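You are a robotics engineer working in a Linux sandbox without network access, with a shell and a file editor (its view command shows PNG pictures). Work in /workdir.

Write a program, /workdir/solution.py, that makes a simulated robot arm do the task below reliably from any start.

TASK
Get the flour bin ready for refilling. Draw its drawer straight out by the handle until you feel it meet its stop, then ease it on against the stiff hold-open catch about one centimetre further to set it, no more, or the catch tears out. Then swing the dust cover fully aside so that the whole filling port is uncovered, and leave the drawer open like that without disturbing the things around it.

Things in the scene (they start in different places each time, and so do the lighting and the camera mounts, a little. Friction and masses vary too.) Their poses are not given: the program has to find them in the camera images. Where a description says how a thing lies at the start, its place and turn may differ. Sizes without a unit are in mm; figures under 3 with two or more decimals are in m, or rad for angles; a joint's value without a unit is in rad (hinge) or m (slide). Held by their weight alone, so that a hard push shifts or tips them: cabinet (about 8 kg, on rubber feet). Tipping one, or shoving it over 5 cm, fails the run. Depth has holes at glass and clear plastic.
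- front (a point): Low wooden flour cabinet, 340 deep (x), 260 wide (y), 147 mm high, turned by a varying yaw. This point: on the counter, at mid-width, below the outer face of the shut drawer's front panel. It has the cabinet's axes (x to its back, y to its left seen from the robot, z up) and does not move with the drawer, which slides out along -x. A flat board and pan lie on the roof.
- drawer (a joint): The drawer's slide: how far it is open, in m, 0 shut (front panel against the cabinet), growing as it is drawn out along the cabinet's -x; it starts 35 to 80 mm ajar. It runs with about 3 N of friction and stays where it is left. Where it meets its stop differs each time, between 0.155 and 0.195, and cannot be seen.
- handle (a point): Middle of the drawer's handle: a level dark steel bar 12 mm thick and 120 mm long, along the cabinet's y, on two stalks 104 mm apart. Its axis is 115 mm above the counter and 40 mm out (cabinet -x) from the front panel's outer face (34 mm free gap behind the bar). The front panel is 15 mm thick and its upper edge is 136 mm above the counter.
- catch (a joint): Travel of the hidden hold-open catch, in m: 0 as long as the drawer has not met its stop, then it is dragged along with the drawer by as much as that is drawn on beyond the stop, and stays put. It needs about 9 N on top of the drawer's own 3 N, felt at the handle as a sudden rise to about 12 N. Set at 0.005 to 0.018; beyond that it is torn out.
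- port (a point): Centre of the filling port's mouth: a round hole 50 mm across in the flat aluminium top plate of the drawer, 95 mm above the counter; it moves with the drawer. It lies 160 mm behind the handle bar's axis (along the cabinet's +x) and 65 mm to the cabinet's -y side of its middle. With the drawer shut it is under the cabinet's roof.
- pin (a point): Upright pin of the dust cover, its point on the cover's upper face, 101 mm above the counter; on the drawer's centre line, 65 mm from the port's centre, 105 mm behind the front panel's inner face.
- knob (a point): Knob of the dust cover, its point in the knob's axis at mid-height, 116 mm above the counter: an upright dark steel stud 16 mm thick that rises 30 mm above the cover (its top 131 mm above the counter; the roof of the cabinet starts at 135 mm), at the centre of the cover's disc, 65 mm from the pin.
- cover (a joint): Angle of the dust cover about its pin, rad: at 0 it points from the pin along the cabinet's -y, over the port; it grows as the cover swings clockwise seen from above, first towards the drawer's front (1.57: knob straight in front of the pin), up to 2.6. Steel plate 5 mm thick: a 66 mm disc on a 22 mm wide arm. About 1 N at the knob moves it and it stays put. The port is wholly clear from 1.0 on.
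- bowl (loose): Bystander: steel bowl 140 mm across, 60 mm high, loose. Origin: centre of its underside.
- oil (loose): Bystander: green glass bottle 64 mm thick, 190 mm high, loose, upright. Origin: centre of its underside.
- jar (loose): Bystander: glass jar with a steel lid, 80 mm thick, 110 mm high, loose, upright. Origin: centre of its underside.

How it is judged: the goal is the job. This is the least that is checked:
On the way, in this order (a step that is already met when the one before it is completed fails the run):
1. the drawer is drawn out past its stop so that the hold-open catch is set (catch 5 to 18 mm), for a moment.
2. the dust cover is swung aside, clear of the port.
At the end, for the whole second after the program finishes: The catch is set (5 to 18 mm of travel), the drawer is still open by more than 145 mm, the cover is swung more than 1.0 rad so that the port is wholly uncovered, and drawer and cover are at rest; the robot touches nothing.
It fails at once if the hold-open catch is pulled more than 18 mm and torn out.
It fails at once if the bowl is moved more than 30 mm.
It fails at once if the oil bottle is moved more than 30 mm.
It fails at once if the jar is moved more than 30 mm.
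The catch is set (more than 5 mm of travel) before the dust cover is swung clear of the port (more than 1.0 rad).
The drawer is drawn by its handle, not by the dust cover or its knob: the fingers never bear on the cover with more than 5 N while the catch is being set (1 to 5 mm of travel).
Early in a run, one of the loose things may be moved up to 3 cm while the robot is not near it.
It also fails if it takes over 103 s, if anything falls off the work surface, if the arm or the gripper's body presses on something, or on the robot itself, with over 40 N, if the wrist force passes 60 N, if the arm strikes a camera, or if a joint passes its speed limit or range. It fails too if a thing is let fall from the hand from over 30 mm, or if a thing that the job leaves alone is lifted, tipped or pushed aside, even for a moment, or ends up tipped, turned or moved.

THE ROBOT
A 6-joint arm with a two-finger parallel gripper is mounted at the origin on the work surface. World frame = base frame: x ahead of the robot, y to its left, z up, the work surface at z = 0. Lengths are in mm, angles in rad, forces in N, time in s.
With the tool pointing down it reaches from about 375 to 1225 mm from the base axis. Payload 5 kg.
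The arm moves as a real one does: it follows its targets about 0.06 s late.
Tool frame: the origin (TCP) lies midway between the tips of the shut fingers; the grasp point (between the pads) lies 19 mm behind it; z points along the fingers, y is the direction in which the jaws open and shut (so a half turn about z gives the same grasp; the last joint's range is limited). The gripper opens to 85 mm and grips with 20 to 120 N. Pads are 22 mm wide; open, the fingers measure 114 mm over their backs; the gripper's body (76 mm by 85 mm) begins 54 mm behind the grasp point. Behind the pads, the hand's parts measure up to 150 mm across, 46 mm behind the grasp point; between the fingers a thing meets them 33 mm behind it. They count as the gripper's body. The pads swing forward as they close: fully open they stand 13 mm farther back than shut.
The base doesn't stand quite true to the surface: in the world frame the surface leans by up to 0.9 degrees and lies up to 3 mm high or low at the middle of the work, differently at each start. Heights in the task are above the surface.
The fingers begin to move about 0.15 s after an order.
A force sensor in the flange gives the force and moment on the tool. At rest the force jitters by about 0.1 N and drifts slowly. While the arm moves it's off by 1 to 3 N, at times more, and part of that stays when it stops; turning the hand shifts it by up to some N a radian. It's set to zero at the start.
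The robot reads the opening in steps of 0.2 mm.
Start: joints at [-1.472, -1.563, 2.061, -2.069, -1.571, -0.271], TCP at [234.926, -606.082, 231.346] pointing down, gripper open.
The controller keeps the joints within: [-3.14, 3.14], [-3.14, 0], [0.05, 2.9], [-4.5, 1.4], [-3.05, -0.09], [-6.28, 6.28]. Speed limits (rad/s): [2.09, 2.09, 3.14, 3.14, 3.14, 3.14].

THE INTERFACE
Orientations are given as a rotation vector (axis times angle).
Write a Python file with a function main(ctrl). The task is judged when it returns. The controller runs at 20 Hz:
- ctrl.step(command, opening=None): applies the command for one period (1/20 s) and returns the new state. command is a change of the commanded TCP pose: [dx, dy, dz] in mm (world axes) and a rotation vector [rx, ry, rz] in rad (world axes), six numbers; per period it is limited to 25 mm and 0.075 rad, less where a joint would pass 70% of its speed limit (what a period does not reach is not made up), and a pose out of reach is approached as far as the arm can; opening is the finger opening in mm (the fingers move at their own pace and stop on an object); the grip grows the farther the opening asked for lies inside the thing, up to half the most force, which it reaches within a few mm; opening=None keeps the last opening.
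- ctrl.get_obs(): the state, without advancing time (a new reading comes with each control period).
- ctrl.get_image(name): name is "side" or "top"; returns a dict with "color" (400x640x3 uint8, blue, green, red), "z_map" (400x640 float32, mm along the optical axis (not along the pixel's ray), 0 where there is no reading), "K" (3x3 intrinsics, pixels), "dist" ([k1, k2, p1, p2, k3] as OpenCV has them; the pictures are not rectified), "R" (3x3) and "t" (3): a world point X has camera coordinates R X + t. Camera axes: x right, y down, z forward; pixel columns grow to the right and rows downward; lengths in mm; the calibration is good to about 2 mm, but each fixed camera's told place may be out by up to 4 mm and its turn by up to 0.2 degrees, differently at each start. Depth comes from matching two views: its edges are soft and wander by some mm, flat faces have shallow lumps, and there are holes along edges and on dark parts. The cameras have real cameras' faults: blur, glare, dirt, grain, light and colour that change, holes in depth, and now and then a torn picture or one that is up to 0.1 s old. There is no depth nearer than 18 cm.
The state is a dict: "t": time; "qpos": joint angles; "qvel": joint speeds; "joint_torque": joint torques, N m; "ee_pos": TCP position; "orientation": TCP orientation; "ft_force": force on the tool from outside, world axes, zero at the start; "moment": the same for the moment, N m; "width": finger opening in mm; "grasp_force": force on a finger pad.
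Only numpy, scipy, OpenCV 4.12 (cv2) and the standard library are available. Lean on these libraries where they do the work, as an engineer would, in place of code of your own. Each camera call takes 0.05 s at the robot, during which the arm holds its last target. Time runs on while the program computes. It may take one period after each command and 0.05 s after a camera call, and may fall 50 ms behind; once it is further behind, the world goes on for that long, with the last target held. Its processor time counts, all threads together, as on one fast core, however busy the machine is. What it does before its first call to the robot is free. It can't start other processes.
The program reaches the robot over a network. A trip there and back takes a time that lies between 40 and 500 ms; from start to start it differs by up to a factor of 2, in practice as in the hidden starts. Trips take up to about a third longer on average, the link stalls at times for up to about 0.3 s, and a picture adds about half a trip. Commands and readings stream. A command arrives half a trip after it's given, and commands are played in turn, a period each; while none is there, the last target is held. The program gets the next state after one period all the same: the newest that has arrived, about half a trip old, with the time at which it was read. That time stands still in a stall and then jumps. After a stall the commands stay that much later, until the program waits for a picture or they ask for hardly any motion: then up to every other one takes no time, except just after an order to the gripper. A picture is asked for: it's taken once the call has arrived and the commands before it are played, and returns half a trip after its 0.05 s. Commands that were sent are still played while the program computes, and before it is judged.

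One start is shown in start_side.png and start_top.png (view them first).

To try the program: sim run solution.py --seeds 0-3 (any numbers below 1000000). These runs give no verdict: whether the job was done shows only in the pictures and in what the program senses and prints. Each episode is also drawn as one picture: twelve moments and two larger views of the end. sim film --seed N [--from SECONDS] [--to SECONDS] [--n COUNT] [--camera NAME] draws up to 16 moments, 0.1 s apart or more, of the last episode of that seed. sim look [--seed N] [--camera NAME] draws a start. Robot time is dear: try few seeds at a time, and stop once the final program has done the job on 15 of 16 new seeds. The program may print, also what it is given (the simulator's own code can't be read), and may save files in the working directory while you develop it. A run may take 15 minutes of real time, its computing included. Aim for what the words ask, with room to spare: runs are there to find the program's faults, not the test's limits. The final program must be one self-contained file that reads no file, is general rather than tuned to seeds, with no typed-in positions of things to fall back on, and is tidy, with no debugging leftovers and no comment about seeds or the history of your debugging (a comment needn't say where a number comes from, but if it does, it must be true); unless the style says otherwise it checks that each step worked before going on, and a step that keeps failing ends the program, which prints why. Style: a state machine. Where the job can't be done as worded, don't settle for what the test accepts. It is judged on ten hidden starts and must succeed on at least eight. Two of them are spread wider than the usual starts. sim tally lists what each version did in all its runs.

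View /workdir/start_side.png

View /workdir/start_top.png

```bash
cd /workdir; ls -la; sim --help; sim run --help; sim look --help; sim film --help; nproc; python3 -c "import cv2,scipy,numpy;print(cv2.__version__,scipy.__version__,numpy.__version__)"; python3 -c "import matplotlib"
```

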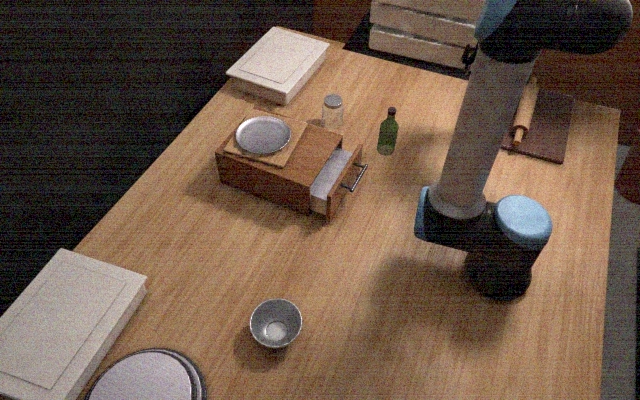

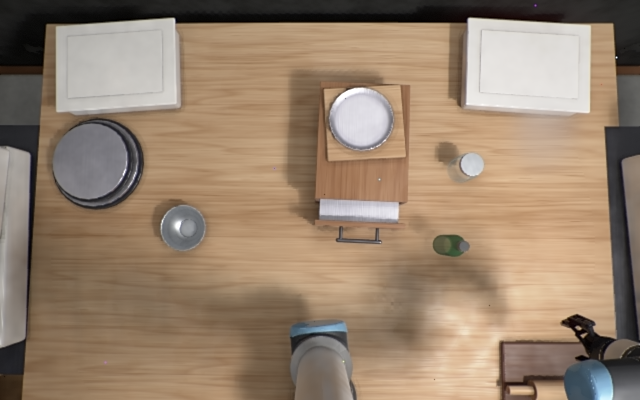

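```text
total 780
drwxr-xr-x  3 agent agent   4096 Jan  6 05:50 .
drwxr-xr-x 23 root  root    4096 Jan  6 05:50 ..
drwxr-xr-x  2 agent agent   4096 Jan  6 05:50 pics
-rw-r--r--  1 agent agent 550021 Jan  1  1970 start_side.png
-rw-r--r--  1 agent agent 232802 Jan  1  1970 start_top.png
usage: sim [-h] {run,look,film,tally} ...

positional arguments:
  {run,look,film,tally}

options:
  -h, --help            show this help message and exit
usage: sim run [-h] [--seeds SEEDS] [--film] program

positional arguments:
  program

options:
  -h, --help     show this help message and exit
  --seeds SEEDS
  --film
usage: sim look [-h] [--seed SEED] [--camera CAMERA]

options:
  -h, --help       show this help message and exit
  --seed SEED
  --camera CAMERA
usage: sim film [-h] [--seed SEED] [--from START] [--to STOP] [--n N]
                [--camera CAMERA]

options:
  -h, --help       show this help message and exit
  --seed SEED
  --from START
  --to STOP
  --n N
  --camera CAMERA
4
4.12.0 1.16.1 2.3.5
Traceback (most recent call last):
  File "<string>", line 1, in <module>
    import matplotlib
ModuleNotFoundError: No module named 'matplotlib'
```

```bash
cd /workdir; mkdir -p dev data; cat > dev/cap.py <<'E'
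import pickle, time, numpy as np
def main(ctrl):
    o=ctrl.get_obs(); print(o)
    ims=[]
    for i in range(4):
        for n in ("top","side"):
            ims.append((n,ctrl.get_image(n)))
        print(ctrl.get_obs()['t'])
    for n,im in ims[:2]:
        print(n,im['K'],im['dist'],-np.array(im['R']).T@im['t'],im['R'])
    pickle.dump(ims,open('/workdir/data/cap_%d.pkl'%(time.time()*1000),'wb'))
E
sim run dev/cap.py --seeds 0-7; ls data pics
```

```text
seed 0: ran (4.92 s)
  peaks (forces smoothed over 0.04 s; joint_speed as a share of its limit): {'wrist_N': 0.04, 'joint_speed': 0.0}
  printed:
    {'t': 0.0, 'qpos': array([-1.47201095, -1.56330599,  2.0612211 , -2.06879589, -1.57079963,
           -0.27102883]), 'qvel': array([ 5.70842570e-04, -4.72866574e-04, -1.07220892e-03, -4.01921719e-04,
           -9.98836202e-04,  5.82541930e-07]), 'joint_torque': array([-2.83723231e-01, -4.16026502e+01, -4.16334759e+01, -4.13332490e+00,
            1.89210401e-03,  3.09859932e-03]), 'ee_pos': array([ 234.91800293, -606.07136405,  231.33628767]), 'orientation': array([ 2.59194184e+00, -1.77511196e+00,  8.14206226e-05]), 'ft_force': array([0., 0., 0.]), 'moment': array([-7.95415457e-05, -1.11917496e-03,  6.77000572e-04]), 'grasp_force': 0.0, 'width': 85.32000000000001}
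    0.775
    1.625
    2.5333
    3.4917
    top [[388.57   0.   314.81]
     [  0.   388.52 204.15]
     [  0.     0.     1.  ]] [-0.04981  0.05189 -0.00034  0.00079 -0.01515] [ 497.86434076    2.89354721 1233.34645309] [[-0.00593278 -0.99996424 -0.00602591]
     [-0.99729465  0.00635825 -0.07323216]
     [ 0.07326785  0.00557514 -0.99729672]]
    side [[500.2   0.  316.6]
     [  0.  500.2 198.5]
     [  0.    0.    1. ]] [0.069 0.    0.    0.    0.   ] [ 202.39194821  926.96783992 1271.25318544] [[-0.9195237  -0.39292171  0.00941784]
     [-0.30603822  0.70075097 -0.64442896]
     [ 0.24661057 -0.59544992 -0.76460619]]
seed 1: ran (3.84 s)
  peaks (forces smoothed over 0.04 s; joint_speed as a share of its limit): {'wrist_N': 0.05, 'joint_speed': 0.0}
  printed:
    {'t': 0.0, 'qpos': array([-1.47199772, -1.56329366,  2.06120238, -2.06880928, -1.57079571,
           -0.27099329]), 'qvel': array([-2.20799962e-04,  3.47197623e-04, -1.56521329e-03,  9.53086344e-05,
            7.53060650e-04,  1.08981248e-03]), 'joint_torque': array([ 5.33914036e-01, -4.22031750e+01, -4.14506314e+01, -4.11576753e+00,
            3.70550971e-02,  7.12471178e-03]), 'ee_pos': array([ 234.92863239, -606.08310706,  231.34181233]), 'orientation': array([ 2.59191162e+00, -1.77513374e+00,  1.06126257e-04]), 'ft_force': array([0., 0., 0.]), 'moment': array([0.01297187, 0.00864742, 0.00488794]), 'grasp_force': 0.0, 'width': 85.32000000000001}
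    0.55
    1.2
    1.8333
    2.4583
    top [[388.57   0.   314.81]
     [  0.   388.52 204.15]
     [  0.     0.     1.  ]] [-0.04981  0.05189 -0.00034  0.00079 -0.01515] [ 498.09300765   24.03997683 1254.32705246] [[-2.02122027e-02 -9.99795712e-01  2.79284357e-05]
     [-9.97286417e-01  2.01594961e-02 -7.08053442e-02]
     [ 7.07903165e-02 -1.45898462e-03 -9.97490152e-01]]
    side [[500.2   0.  316.6]
     [  0.  500.2 198.5]
     [  0.    0.    1. ]] [0.069 0.    0.    0.    0.   ] [ 217.43721273  953.13562279 1278.69127347] [[-0.93258314 -0.36094767 -0.00233933]
     [-0.27479998  0.71417506 -0.64376933]
     [ 0.23403773 -0.59972557 -0.76521603]]
seed 2: ran (4.13 s)
  peaks (forces smoothed over 0.04 s; joint_speed as a share of its limit): {'wrist_N': 0.03, 'joint_speed': 0.0}
  printed:
    {'t': 0.0, 'qpos': array([-1.47197932, -1.56329319,  2.06121098, -2.0687971 , -1.57081031,
           -0.2709825 ]), 'qvel': array([-0.00068671, -0.00079867,  0.00083857,  0.00040764, -0.00012794,
           -0.00041779]), 'joint_torque': array([-4.74324359e-01, -4.14876265e+01, -4.16726169e+01, -4.13717309e+00,
           -3.79863409e-03, -5.63430765e-03]), 'ee_pos': array([ 234.93474755, -606.07089123,  231.33470891]), 'orientation': array([ 2.59192405e+00, -1.77512776e+00,  6.70905708e-05]), 'ft_force': array([0., 0., 0.]), 'moment': array([-0.00019913,  0.00188453,  0.00142111]), 'grasp_force': 0.0, 'width': 85.32000000000001}
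    0.6417
    1.325
    2.0417
    2.7417
    top [[388.57   0.   314.81]
     [  0.   388.52 204.15]
     [  0.     0.     1.  ]] [-0.04981  0.05189 -0.00034  0.00079 -0.01515] [ 488.87357038   27.84779516 1255.80079204] [[ 0.01486535 -0.99976153  0.01599727]
     [-0.99664287 -0.01610343 -0.08027243]
     [ 0.0805109  -0.01475029 -0.99664458]]
    side [[500.2   0.  316.6]
     [  0.  500.2 198.5]
     [  0.    0.    1. ]] [0.069 0.    0.    0.    0.   ] [ 193.86576547  941.25159994 1304.50467412] [[-0.92001794 -0.39185556 -0.0040264 ]
     [-0.2975969   0.70532379 -0.64339291]
     [ 0.25495701 -0.59073477 -0.76552554]]
seed 3: ran (4.9 s)
  peaks (forces smoothed over 0.04 s; joint_speed as a share of its limit): {'wrist_N': 0.05, 'joint_speed': 0.0}
  printed:
    {'t': 0.0, 'qpos': array([-1.47199279, -1.56329558,  2.06119755, -2.06879872, -1.5707776 ,
           -0.27100054]), 'qvel': array([ 2.93283914e-05,  4.31840762e-04, -1.73622401e-05,  7.26628638e-04,
           -1.57883537e-04, -5.21811393e-04]), 'joint_torque': array([-7.26373203e-01, -4.20370749e+01, -4.15096211e+01, -4.11331272e+00,
           -2.40356840e-02, -1.10239261e-03]), 'ee_pos': array([ 234.93680396, -606.0809891 ,  231.34474645]), 'orientation': array([ 2.59193446e+00, -1.77512619e+00,  1.24034952e-04]), 'ft_force': array([0., 0., 0.]), 'moment': array([-0.01021204,  0.00159949,  0.00778489]), 'grasp_force': 0.0, 'width': 85.32000000000001}
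    0.7583
    1.6667
    2.575
    3.4833
    top [[388.57   0.   314.81]
     [  0.   388.52 204.15]
     [  0.     0.     1.  ]] [-0.04981  0.05189 -0.00034  0.00079 -0.01515] [ 486.75104549   18.57430131 1254.28706534] [[ 0.02351327 -0.99962518 -0.01402253]
     [-0.99771504 -0.02257506 -0.06367944]
     [ 0.06333901  0.0154878  -0.99787188]]
    side [[500.2   0.  316.6]
     [  0.  500.2 198.5]
     [  0.    0.    1. ]] [0.069 0.    0.    0.    0.   ] [ 162.9092835   954.05103324 1256.32330171] [[-0.92370624 -0.38302521 -0.00764584]
     [-0.2801488   0.68895273 -0.66847647]
     [ 0.26131097 -0.61533391 -0.74369399]]
seed 4: ran (4.89 s)
  peaks (forces smoothed over 0.04 s; joint_speed as a share of its limit): {'wrist_N': 0.04, 'joint_speed': 0.0}
  printed:
    {'t': 0.0, 'qpos': array([-1.47199453, -1.56329307,  2.06120722, -2.06878791, -1.57079291,
           -0.27100139]), 'qvel': array([-0.00021745,  0.00032621, -0.00041728, -0.00070049, -0.00064139,
            0.00017716]), 'joint_torque': array([ 4.60263233e-01, -4.23784926e+01, -4.14091870e+01, -4.10975002e+00,
            1.54192172e-02, -4.10245221e-03]), 'ee_pos': array([ 234.93049871, -606.07343086,  231.33586816]), 'orientation': array([ 2.59194005e+00, -1.77513172e+00,  8.23990227e-05]), 'ft_force': array([0., 0., 0.]), 'moment': array([ 0.00181154, -0.00338817,  0.01585499]), 'grasp_force': 0.0, 'width': 85.32000000000001}
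    0.7417
    1.6583
    2.5583
    3.4333
    top [[388.57   0.   314.81]
     [  0.   388.52 204.15]
     [  0.     0.     1.  ]] [-0.04981  0.05189 -0.00034  0.00079 -0.01515] [ 494.26464676   13.53054507 1261.44395047] [[ 0.01324423 -0.99983882 -0.01212143]
     [-0.99686262 -0.0122568  -0.07819647]
     [ 0.0780353   0.01311905 -0.99686428]]
    side [[500.2   0.  316.6]
     [  0.  500.2 198.5]
     [  0.    0.    1. ]] [0.069 0.    0.    0.    0.   ] [ 228.68567123  929.04977269 1293.22231823] [[-0.93573932 -0.35246245  0.01273394]
     [-0.27952678  0.71912079 -0.63618398]
     [ 0.21507373 -0.59886184 -0.7714323 ]]
seed 5: ran (5.66 s)
  peaks (forces smoothed over 0.04 s; joint_speed as a share of its limit): {'wrist_N': 0.03, 'joint_speed': 0.0}
  printed:
    {'t': 0.0, 'qpos': array([-1.4719916 , -1.5633074 ,  2.06120376, -2.0688191 , -1.57079037,
           -0.27101813]), 'qvel': array([ 5.15619112e-04,  1.27462650e-03, -7.96893793e-04, -8.81199022e-04,
           -4.28463315e-05, -1.19760286e-04]), 'joint_torque': array([-4.54131003e-01, -4.12997787e+01, -4.17427794e+01, -4.13608178e+00,
           -7.17098855e-03,  3.52777509e-03]), 'ee_pos': array([ 234.93401846, -606.08288906,  231.35073661]), 'orientation': array([ 2.59192793e+00, -1.77508598e+00,  1.34971784e-04]), 'ft_force': array([0., 0., 0.]), 'moment': array([-0.0152587 , -0.00536665, -0.00130178]), 'grasp_force': 0.0, 'width': 85.32000000000001}
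    1.0
    1.9833
    3.1
    4.1667
    top [[388.57   0.   314.81]
     [  0.   388.52 204.15]
     [  0.     0.     1.  ]] [-0.04981  0.05189 -0.00034  0.00079 -0.01515] [ 491.77287042   19.4657213  1243.98973549] [[-0.01485195 -0.99987857  0.00471961]
     [-0.99758722  0.01449745 -0.0678938 ]
     [ 0.06781714 -0.00571658 -0.99768139]]
    side [[500.2   0.  316.6]
     [  0.  500.2 198.5]
     [  0.    0.    1. ]] [0.069 0.    0.    0.    0.   ] [ 186.05886552  932.40980081 1290.48410278] [[-0.93060379 -0.36533247 -0.02255607]
     [-0.26519618  0.71543761 -0.64638999]
     [ 0.25228471 -0.59555119 -0.76267372]]
seed 6: ran (4.25 s)
  peaks (forces smoothed over 0.04 s; joint_speed as a share of its limit): {'wrist_N': 0.03, 'joint_speed': 0.0}
  printed:
    {'t': 0.0, 'qpos': array([-1.4720123 , -1.56330959,  2.06120319, -2.06880441, -1.57081495,
           -0.27098478]), 'qvel': array([-6.21404690e-04,  1.13403868e-03,  6.33085446e-04, -1.43913176e-03,
            6.38228656e-04,  5.53435287e-05]), 'joint_torque': array([ 3.32349233e-01, -4.19752488e+01, -4.15285593e+01, -4.11353965e+00,
            3.23756108e-02,  3.45351104e-03]), 'ee_pos': array([ 234.91398482, -606.08442476,  231.35070263]), 'orientation': array([ 2.59187444e+00, -1.77515223e+00,  9.33728122e-05]), 'ft_force': array([0., 0., 0.]), 'moment': array([ 0.0018873 , -0.01021137,  0.00704111]), 'grasp_force': 0.0, 'width': 85.32000000000001}
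    0.6083
    1.4083
    2.1333
    2.8417
    top [[388.57   0.   314.81]
     [  0.   388.52 204.15]
     [  0.     0.     1.  ]] [-0.04981  0.05189 -0.00034  0.00079 -0.01515] [ 532.81304823    5.75303604 1248.61791172] [[ 0.0119494  -0.9999278  -0.00126811]
     [-0.99887944 -0.01187877 -0.0458122 ]
     [ 0.04579383  0.00181412 -0.99894927]]
    side [[500.2   0.  316.6]
     [  0.  500.2 198.5]
     [  0.    0.    1. ]] [0.069 0.    0.    0.    0.   ] [ 216.68706038  932.90224277 1281.24555538] [[-0.92394609 -0.38168256  0.02533875]
     [-0.30533586  0.69598722 -0.64990138]
     [ 0.23042058 -0.60821066 -0.75959604]]
seed 7: ran (3.81 s)
  peaks (forces smoothed over 0.04 s; joint_speed as a share of its limit): {'wrist_N': 0.03, 'joint_speed': 0.0}
  printed:
    {'t': 0.0, 'qpos': array([-1.47200745, -1.56329266,  2.06120033, -2.0688243 , -1.57079289,
           -0.27101396]), 'qvel': array([-0.0002347 , -0.00011315,  0.00017193,  0.00025924,  0.00144388,
           -0.00063005]), 'joint_torque': array([-7.13602743e-01, -4.13858942e+01, -4.17074961e+01, -4.12198143e+00,
           -1.88984534e-02, -1.07244092e-02]), 'ee_pos': array([ 234.92409934, -606.09084238,  231.34426497]), 'orientation': array([ 2.59191268e+00, -1.77511365e+00,  1.25770359e-04]), 'ft_force': array([0., 0., 0.]), 'moment': array([ 0.01203332, -0.00419431, -0.01111042]), 'grasp_force': 0.0, 'width': 85.32000000000001}
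    0.5583
    1.1417
    1.7833
    2.425
    top [[388.57   0.   314.81]
     [  0.   388.52 204.15]
     [  0.     0.     1.  ]] [-0.04981  0.05189 -0.00034  0.00079 -0.01515] [ 4.71117573e+02 -4.31953226e-01  1.23744755e+03] [[ 0.02905506 -0.99923514 -0.02617137]
     [-0.99542644 -0.02654072 -0.09177028]
     [ 0.09100548  0.02871807 -0.99543622]]
    side [[500.2   0.  316.6]
     [  0.  500.2 198.5]
     [  0.    0.    1. ]] [0.069 0.    0.    0.    0.   ] [ 175.08761149  916.52497027 1289.72042964] [[-0.92927305 -0.36823057 -0.02928889]
     [-0.26968627  0.73048955 -0.62741879]
     [ 0.25243001 -0.57514456 -0.77813098]]
8 run
data:
cap_1799214656330.pkl
cap_1799214656518.pkl
cap_1799214656678.pkl
cap_1799214657120.pkl
cap_1799214667247.pkl
cap_1799214667306.pkl
cap_1799214667359.pkl
cap_1799214668476.pkl

pics:
```

```bash
cd /workdir; cat > dev/v.py <<'E'
import pickle,glob,numpy as np,cv2
def cloud(im):
    h,w=im['z_map'].shape
    uv=np.stack(np.meshgrid(np.arange(w),np.arange(h)),-1).reshape(-1,1,2).astype(np.float32)
    n=cv2.undistortPoints(uv,np.array(im['K']),np.array(im['dist'])).reshape(h,w,2)
    P=np.dstack([n,np.ones((h,w))])*im['z_map'][...,None]
    return (P-im['t'])@np.array(im['R'])
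if __name__=='__main__':
  fs=sorted(glob.glob('data/cap*'))
  T=[];S=[];D=[]
  for f in fs:
    ims=pickle.load(open(f,'rb'))
    T.append(ims[0][1]['color']);S.append(ims[1][1]['color'])
    im=ims[0][1];z=cloud(im)[...,2]
    c=cv2.applyColorMap(np.clip((z+20)*1.2,0,255).astype(np.uint8),cv2.COLORMAP_TURBO);c[im['z_map']==0]=0
    D.append(c)
  g=lambda L:np.vstack([np.hstack(L[i:i+3]) for i in (0,3,6)])
  for n,L in (('T',T),('S',S),('D',D)): cv2.imwrite(f'dev/{n}.png',g(L+[L[0]*0]))
E
python3 dev/v.py
```

View /workdir/dev/T.png

View /workdir/dev/D.png

View /workdir/dev/S.png

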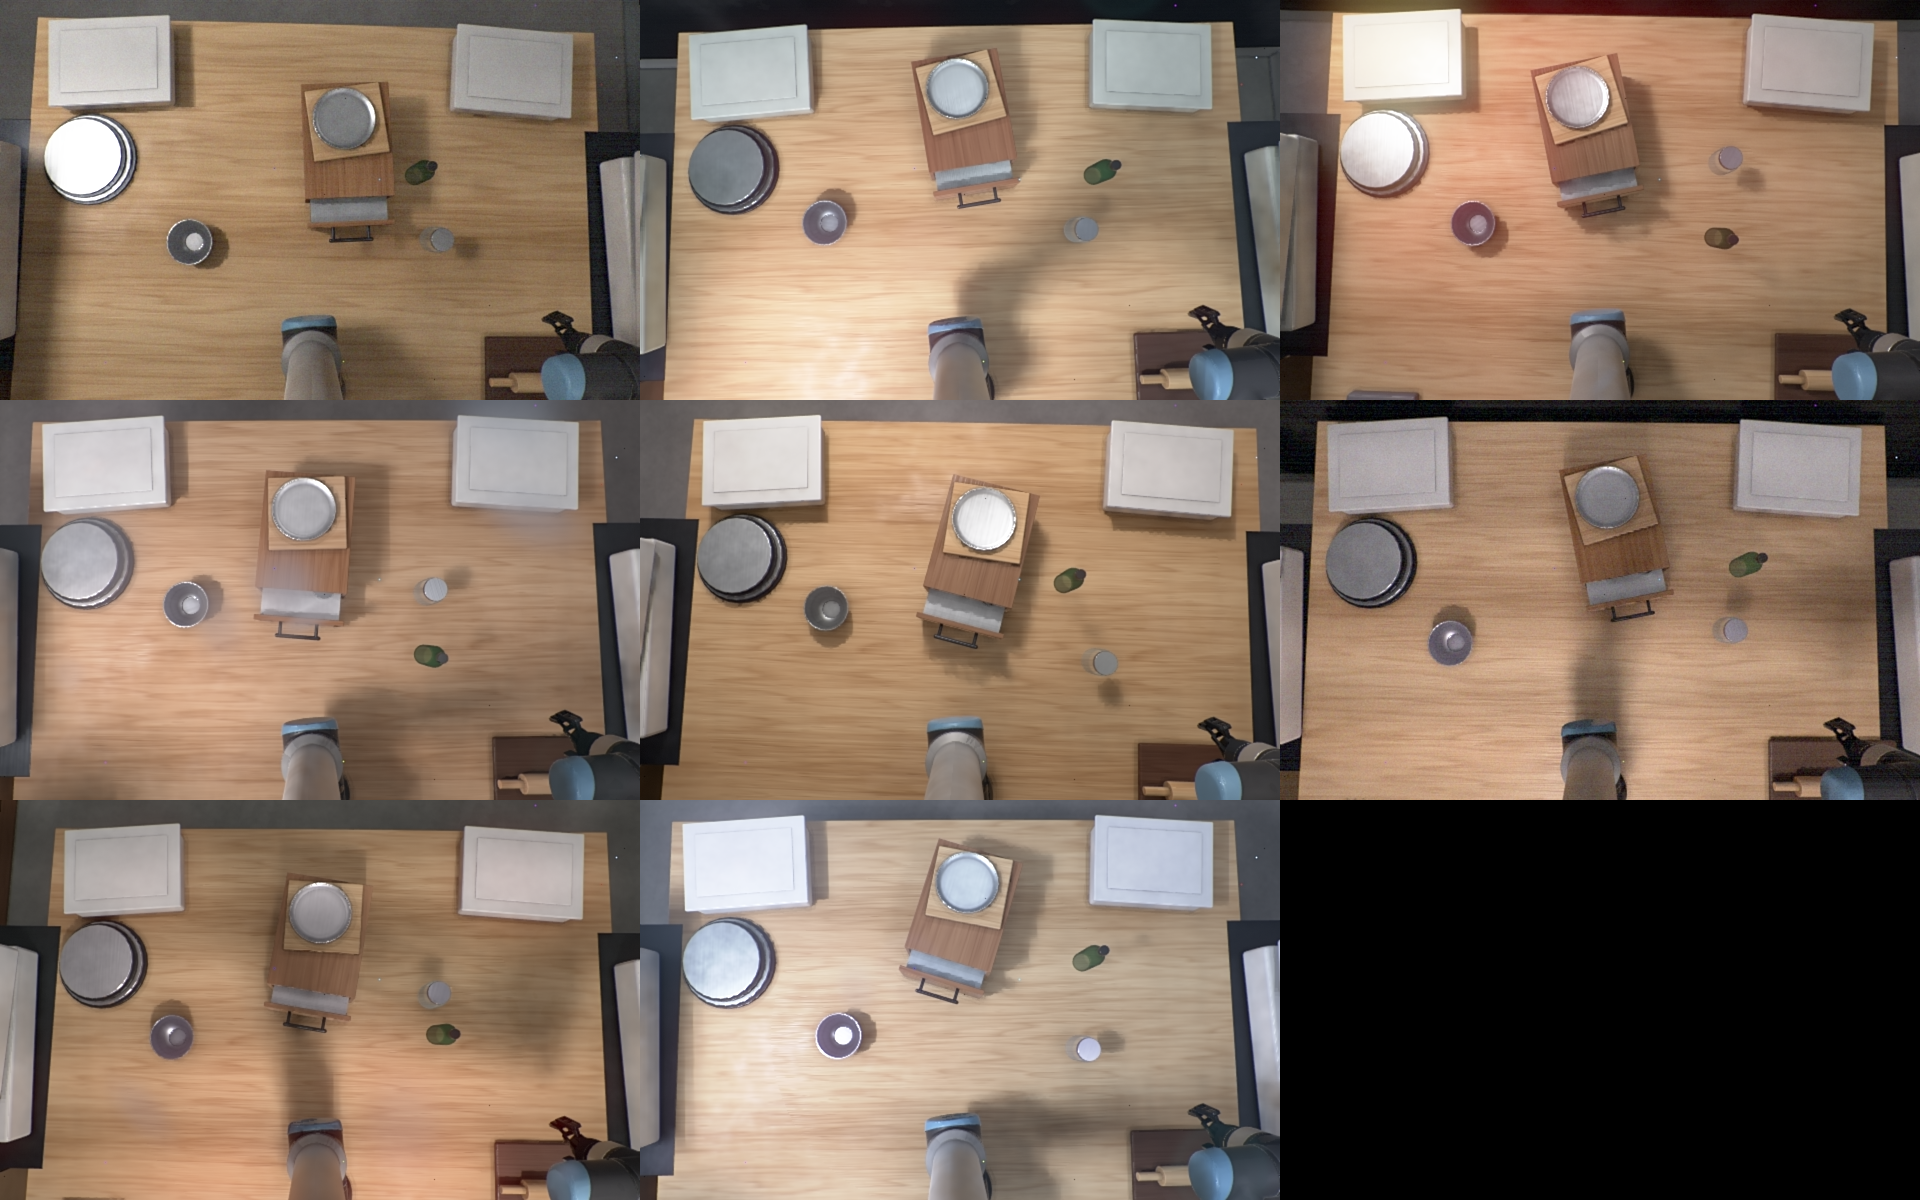

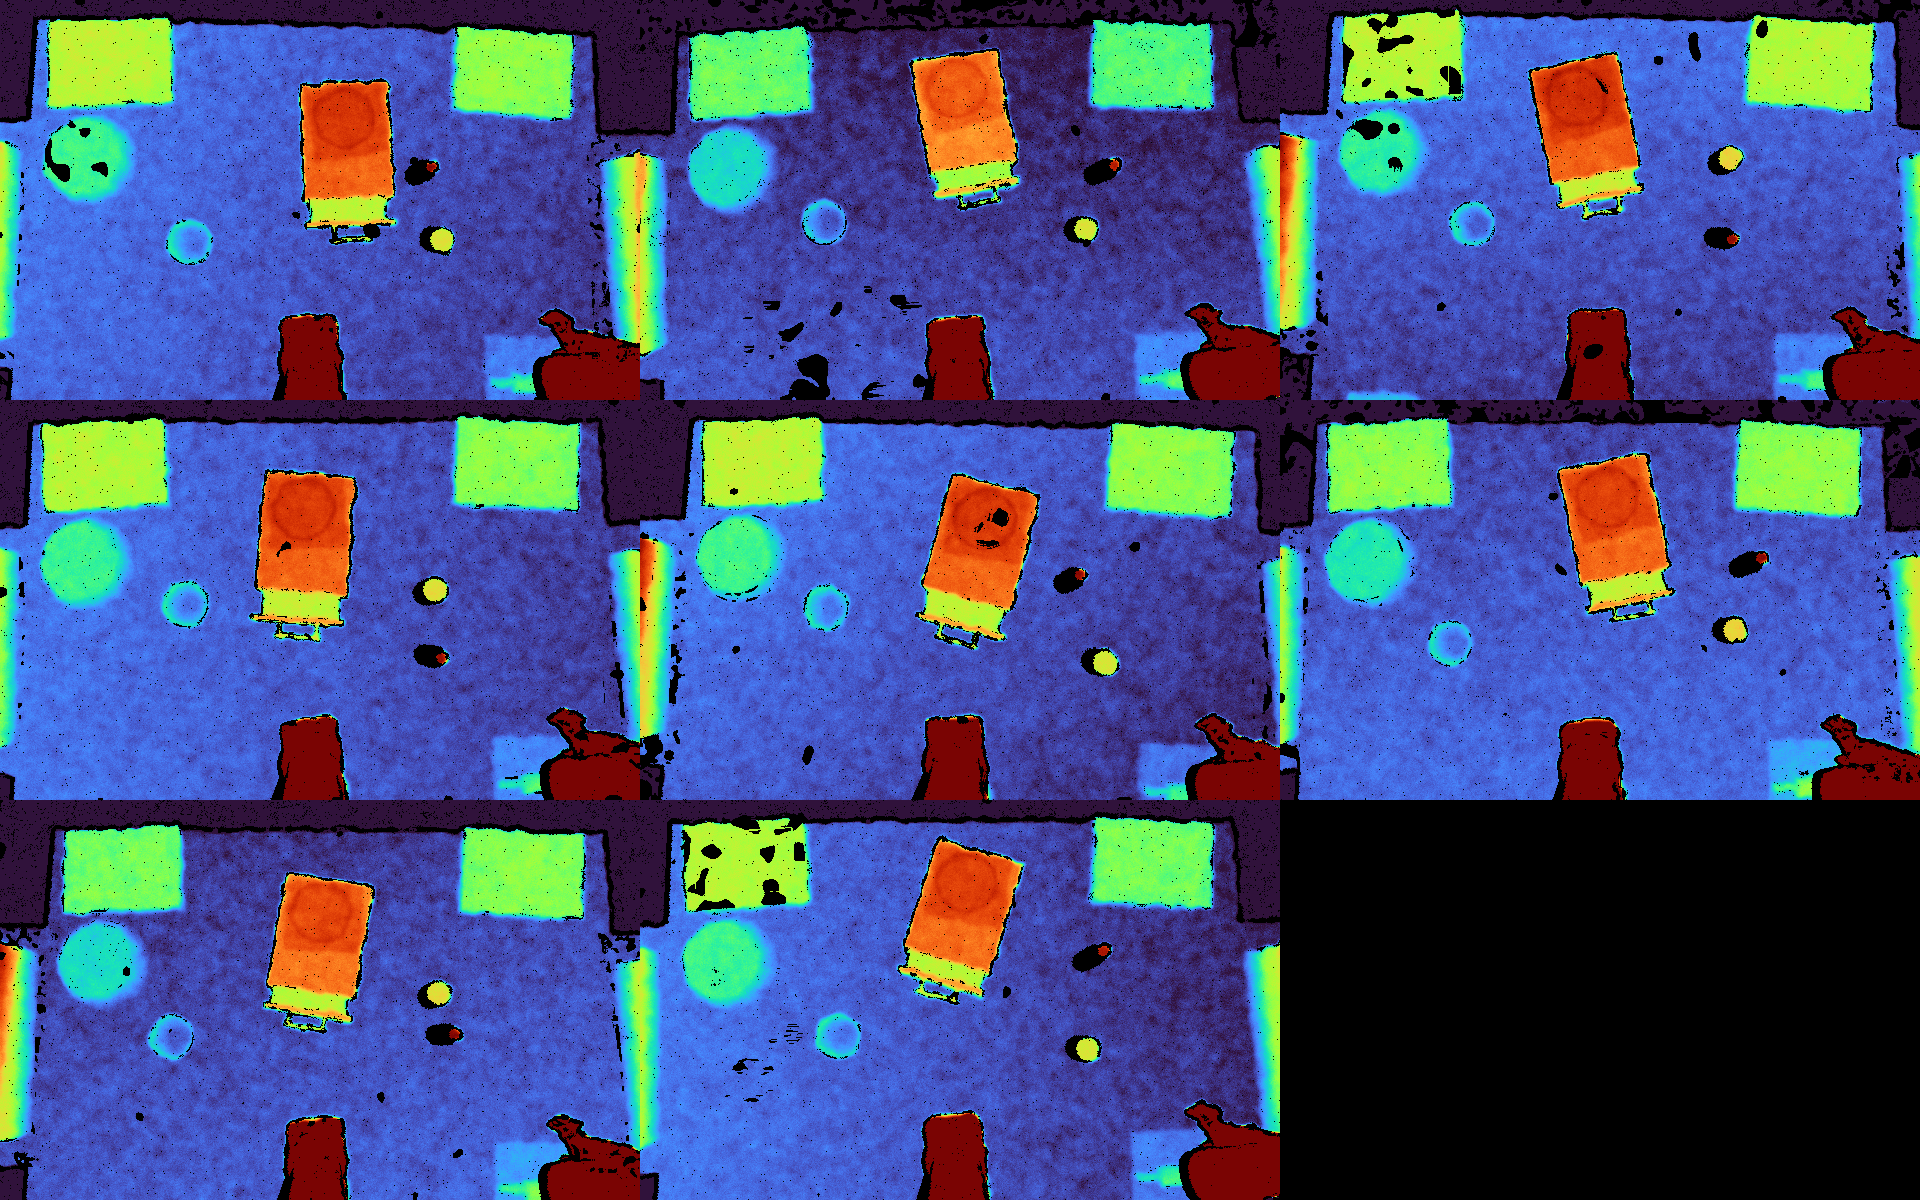

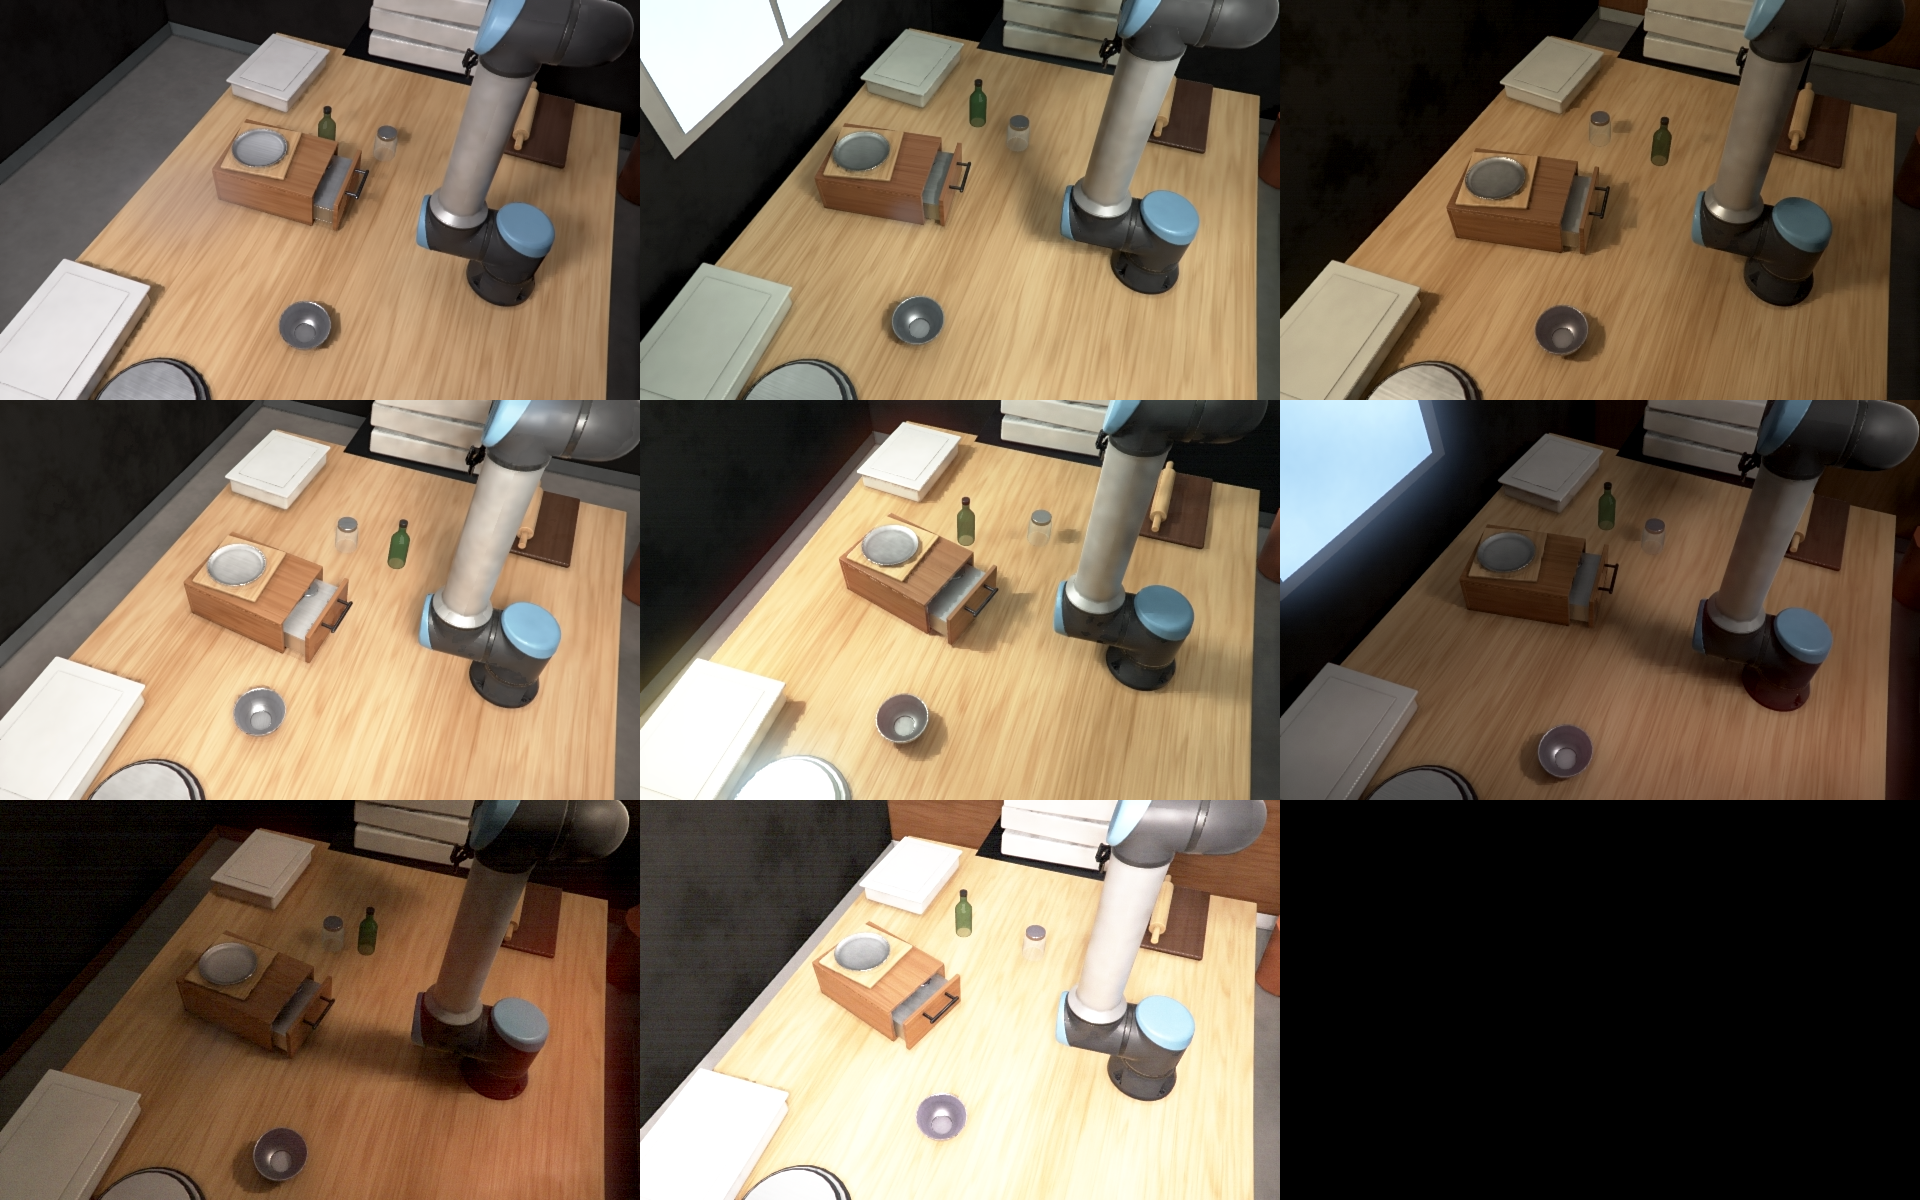

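```bash
cd /workdir; cat > dev/p1.py <<'E'
import pickle,glob,numpy as np,cv2,sys
sys.path.insert(0,'dev')
from v import cloud
def merge(ims):
    im=dict(ims[0]); im['color']=np.median([i['color'] for i in ims],0).astype(np.float32)
    z=np.array([i['z_map'] for i in ims]); n=(z>0).sum(0); im['z_map']=z.sum(0)/np.maximum(n,1); return im
def proj(im,P):
    return cv2.projectPoints(P.reshape(-1,3),cv2.Rodrigues(np.array(im['R']))[0],np.array(im['t'],float),np.array(im['K']),np.array(im['dist']))[0].reshape(P.shape[:-1]+(2,)).astype(np.float32)
out=[]
for f in sorted(glob.glob('data/cap*')):
    ims=pickle.load(open(f,'rb'))
    top=merge([i for n,i in ims if n=='top']);side=merge([i for n,i in ims if n=='side'])
    pl=[]
    for im in (side,top):
        P=cloud(im);ok=im['z_map']>0
        Q=P[ok&(abs(P[...,2])<30)&(P[...,0]>250)&(P[...,0]<1100)&(abs(P[...,1])<600)]
        A=np.c_[Q[:,0]-650,Q[:,1],np.ones(len(Q))];k=np.ones(len(Q),bool)
        for s in (10,6,5):
            c=np.linalg.lstsq(A[k],Q[k,2],rcond=None)[0];k=abs(A@c-Q[:,2])<s
        pl.append(c)
    H=P[...,2]-(c[0]*(P[...,0]-650)+c[1]*P[...,1]+c[2])
    m=(ok&(H>130)&(H<200)).astype(np.uint8)
    m=cv2.morphologyEx(m,cv2.MORPH_CLOSE,np.ones((3,3)));m=cv2.morphologyEx(m,cv2.MORPH_OPEN,np.ones((9,9)))
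    n,l,st,ce=cv2.connectedComponentsWithStats(m);i=1+np.argmax(st[1:,4])
    r=cv2.minAreaRect(P[(l==i)&ok&(H>130)][:,:2].astype(np.float32))
    yaw=np.radians((r[2]+45)%90-45)
    print(np.round(pl,4).tolist(),np.round(r[0]),np.round(r[1]),np.degrees(yaw).round(2))
    ex=np.array([np.cos(yaw),np.sin(yaw)]);ey=np.array([-ex[1],ex[0]])
    a,b=np.meshgrid(np.arange(-100,-340,-1.),np.arange(160,-160,-1.),indexing='ij')
    XY=np.array(r[0])+a[...,None]*ex+b[...,None]*ey
    G=np.dstack([XY,115+c[0]*(XY[...,0]-650)+c[1]*XY[...,1]])
    o=[]
    for im in (top,side):
        uv=proj(im,G);w=cv2.remap(im['color'],uv,None,cv2.INTER_CUBIC);o.append(np.clip(w*140/w.mean(),0,255))
    out.append(np.vstack(o))
cv2.imwrite('dev/o.png',cv2.resize(np.vstack([np.hstack(out[:4]),np.hstack(out[4:])]).astype(np.uint8),None,fx=1.4,fy=1.4))
E
python3 dev/p1.py
```

View /workdir/dev/o.png

```text
[[0.0054, 0.0105, -0.061], [0.0048, 0.0106, 1.0715]] [773. -78.] [343. 256.] 2.51
[[-0.014, -0.0008, 1.5317], [-0.0132, 0.0032, -9.7894]] [862.  -8.] [345. 264.] 8.53
[[0.0147, -0.0002, -1.7374], [0.015, 0.0023, 2.0913]] [812.  74.] [344. 260.] 13.39
[[-0.0028, 0.0087, -7.1371], [-0.0003, 0.0099, 0.7317]] [791.  36.] [261. 345.] -5.06
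[[0.0074, 0.012, 2.6547], [0.0086, 0.011, 0.4425]] [759. -39.] [259. 349.] -13.0
[[-0.0081, 0.0022, 7.2292], [-0.011, -0.001, 0.4802]] [837. -44.] [346. 260.] 11.62
[[-0.011, -0.0027, -3.6926], [-0.0099, -0.0032, -3.647]] [792.  16.] [263. 346.] -8.71
[[0.0009, 0.0144, -11.2209], [-0.0012, 0.0131, -1.5722]] [861. -18.] [262. 343.] -17.11
```

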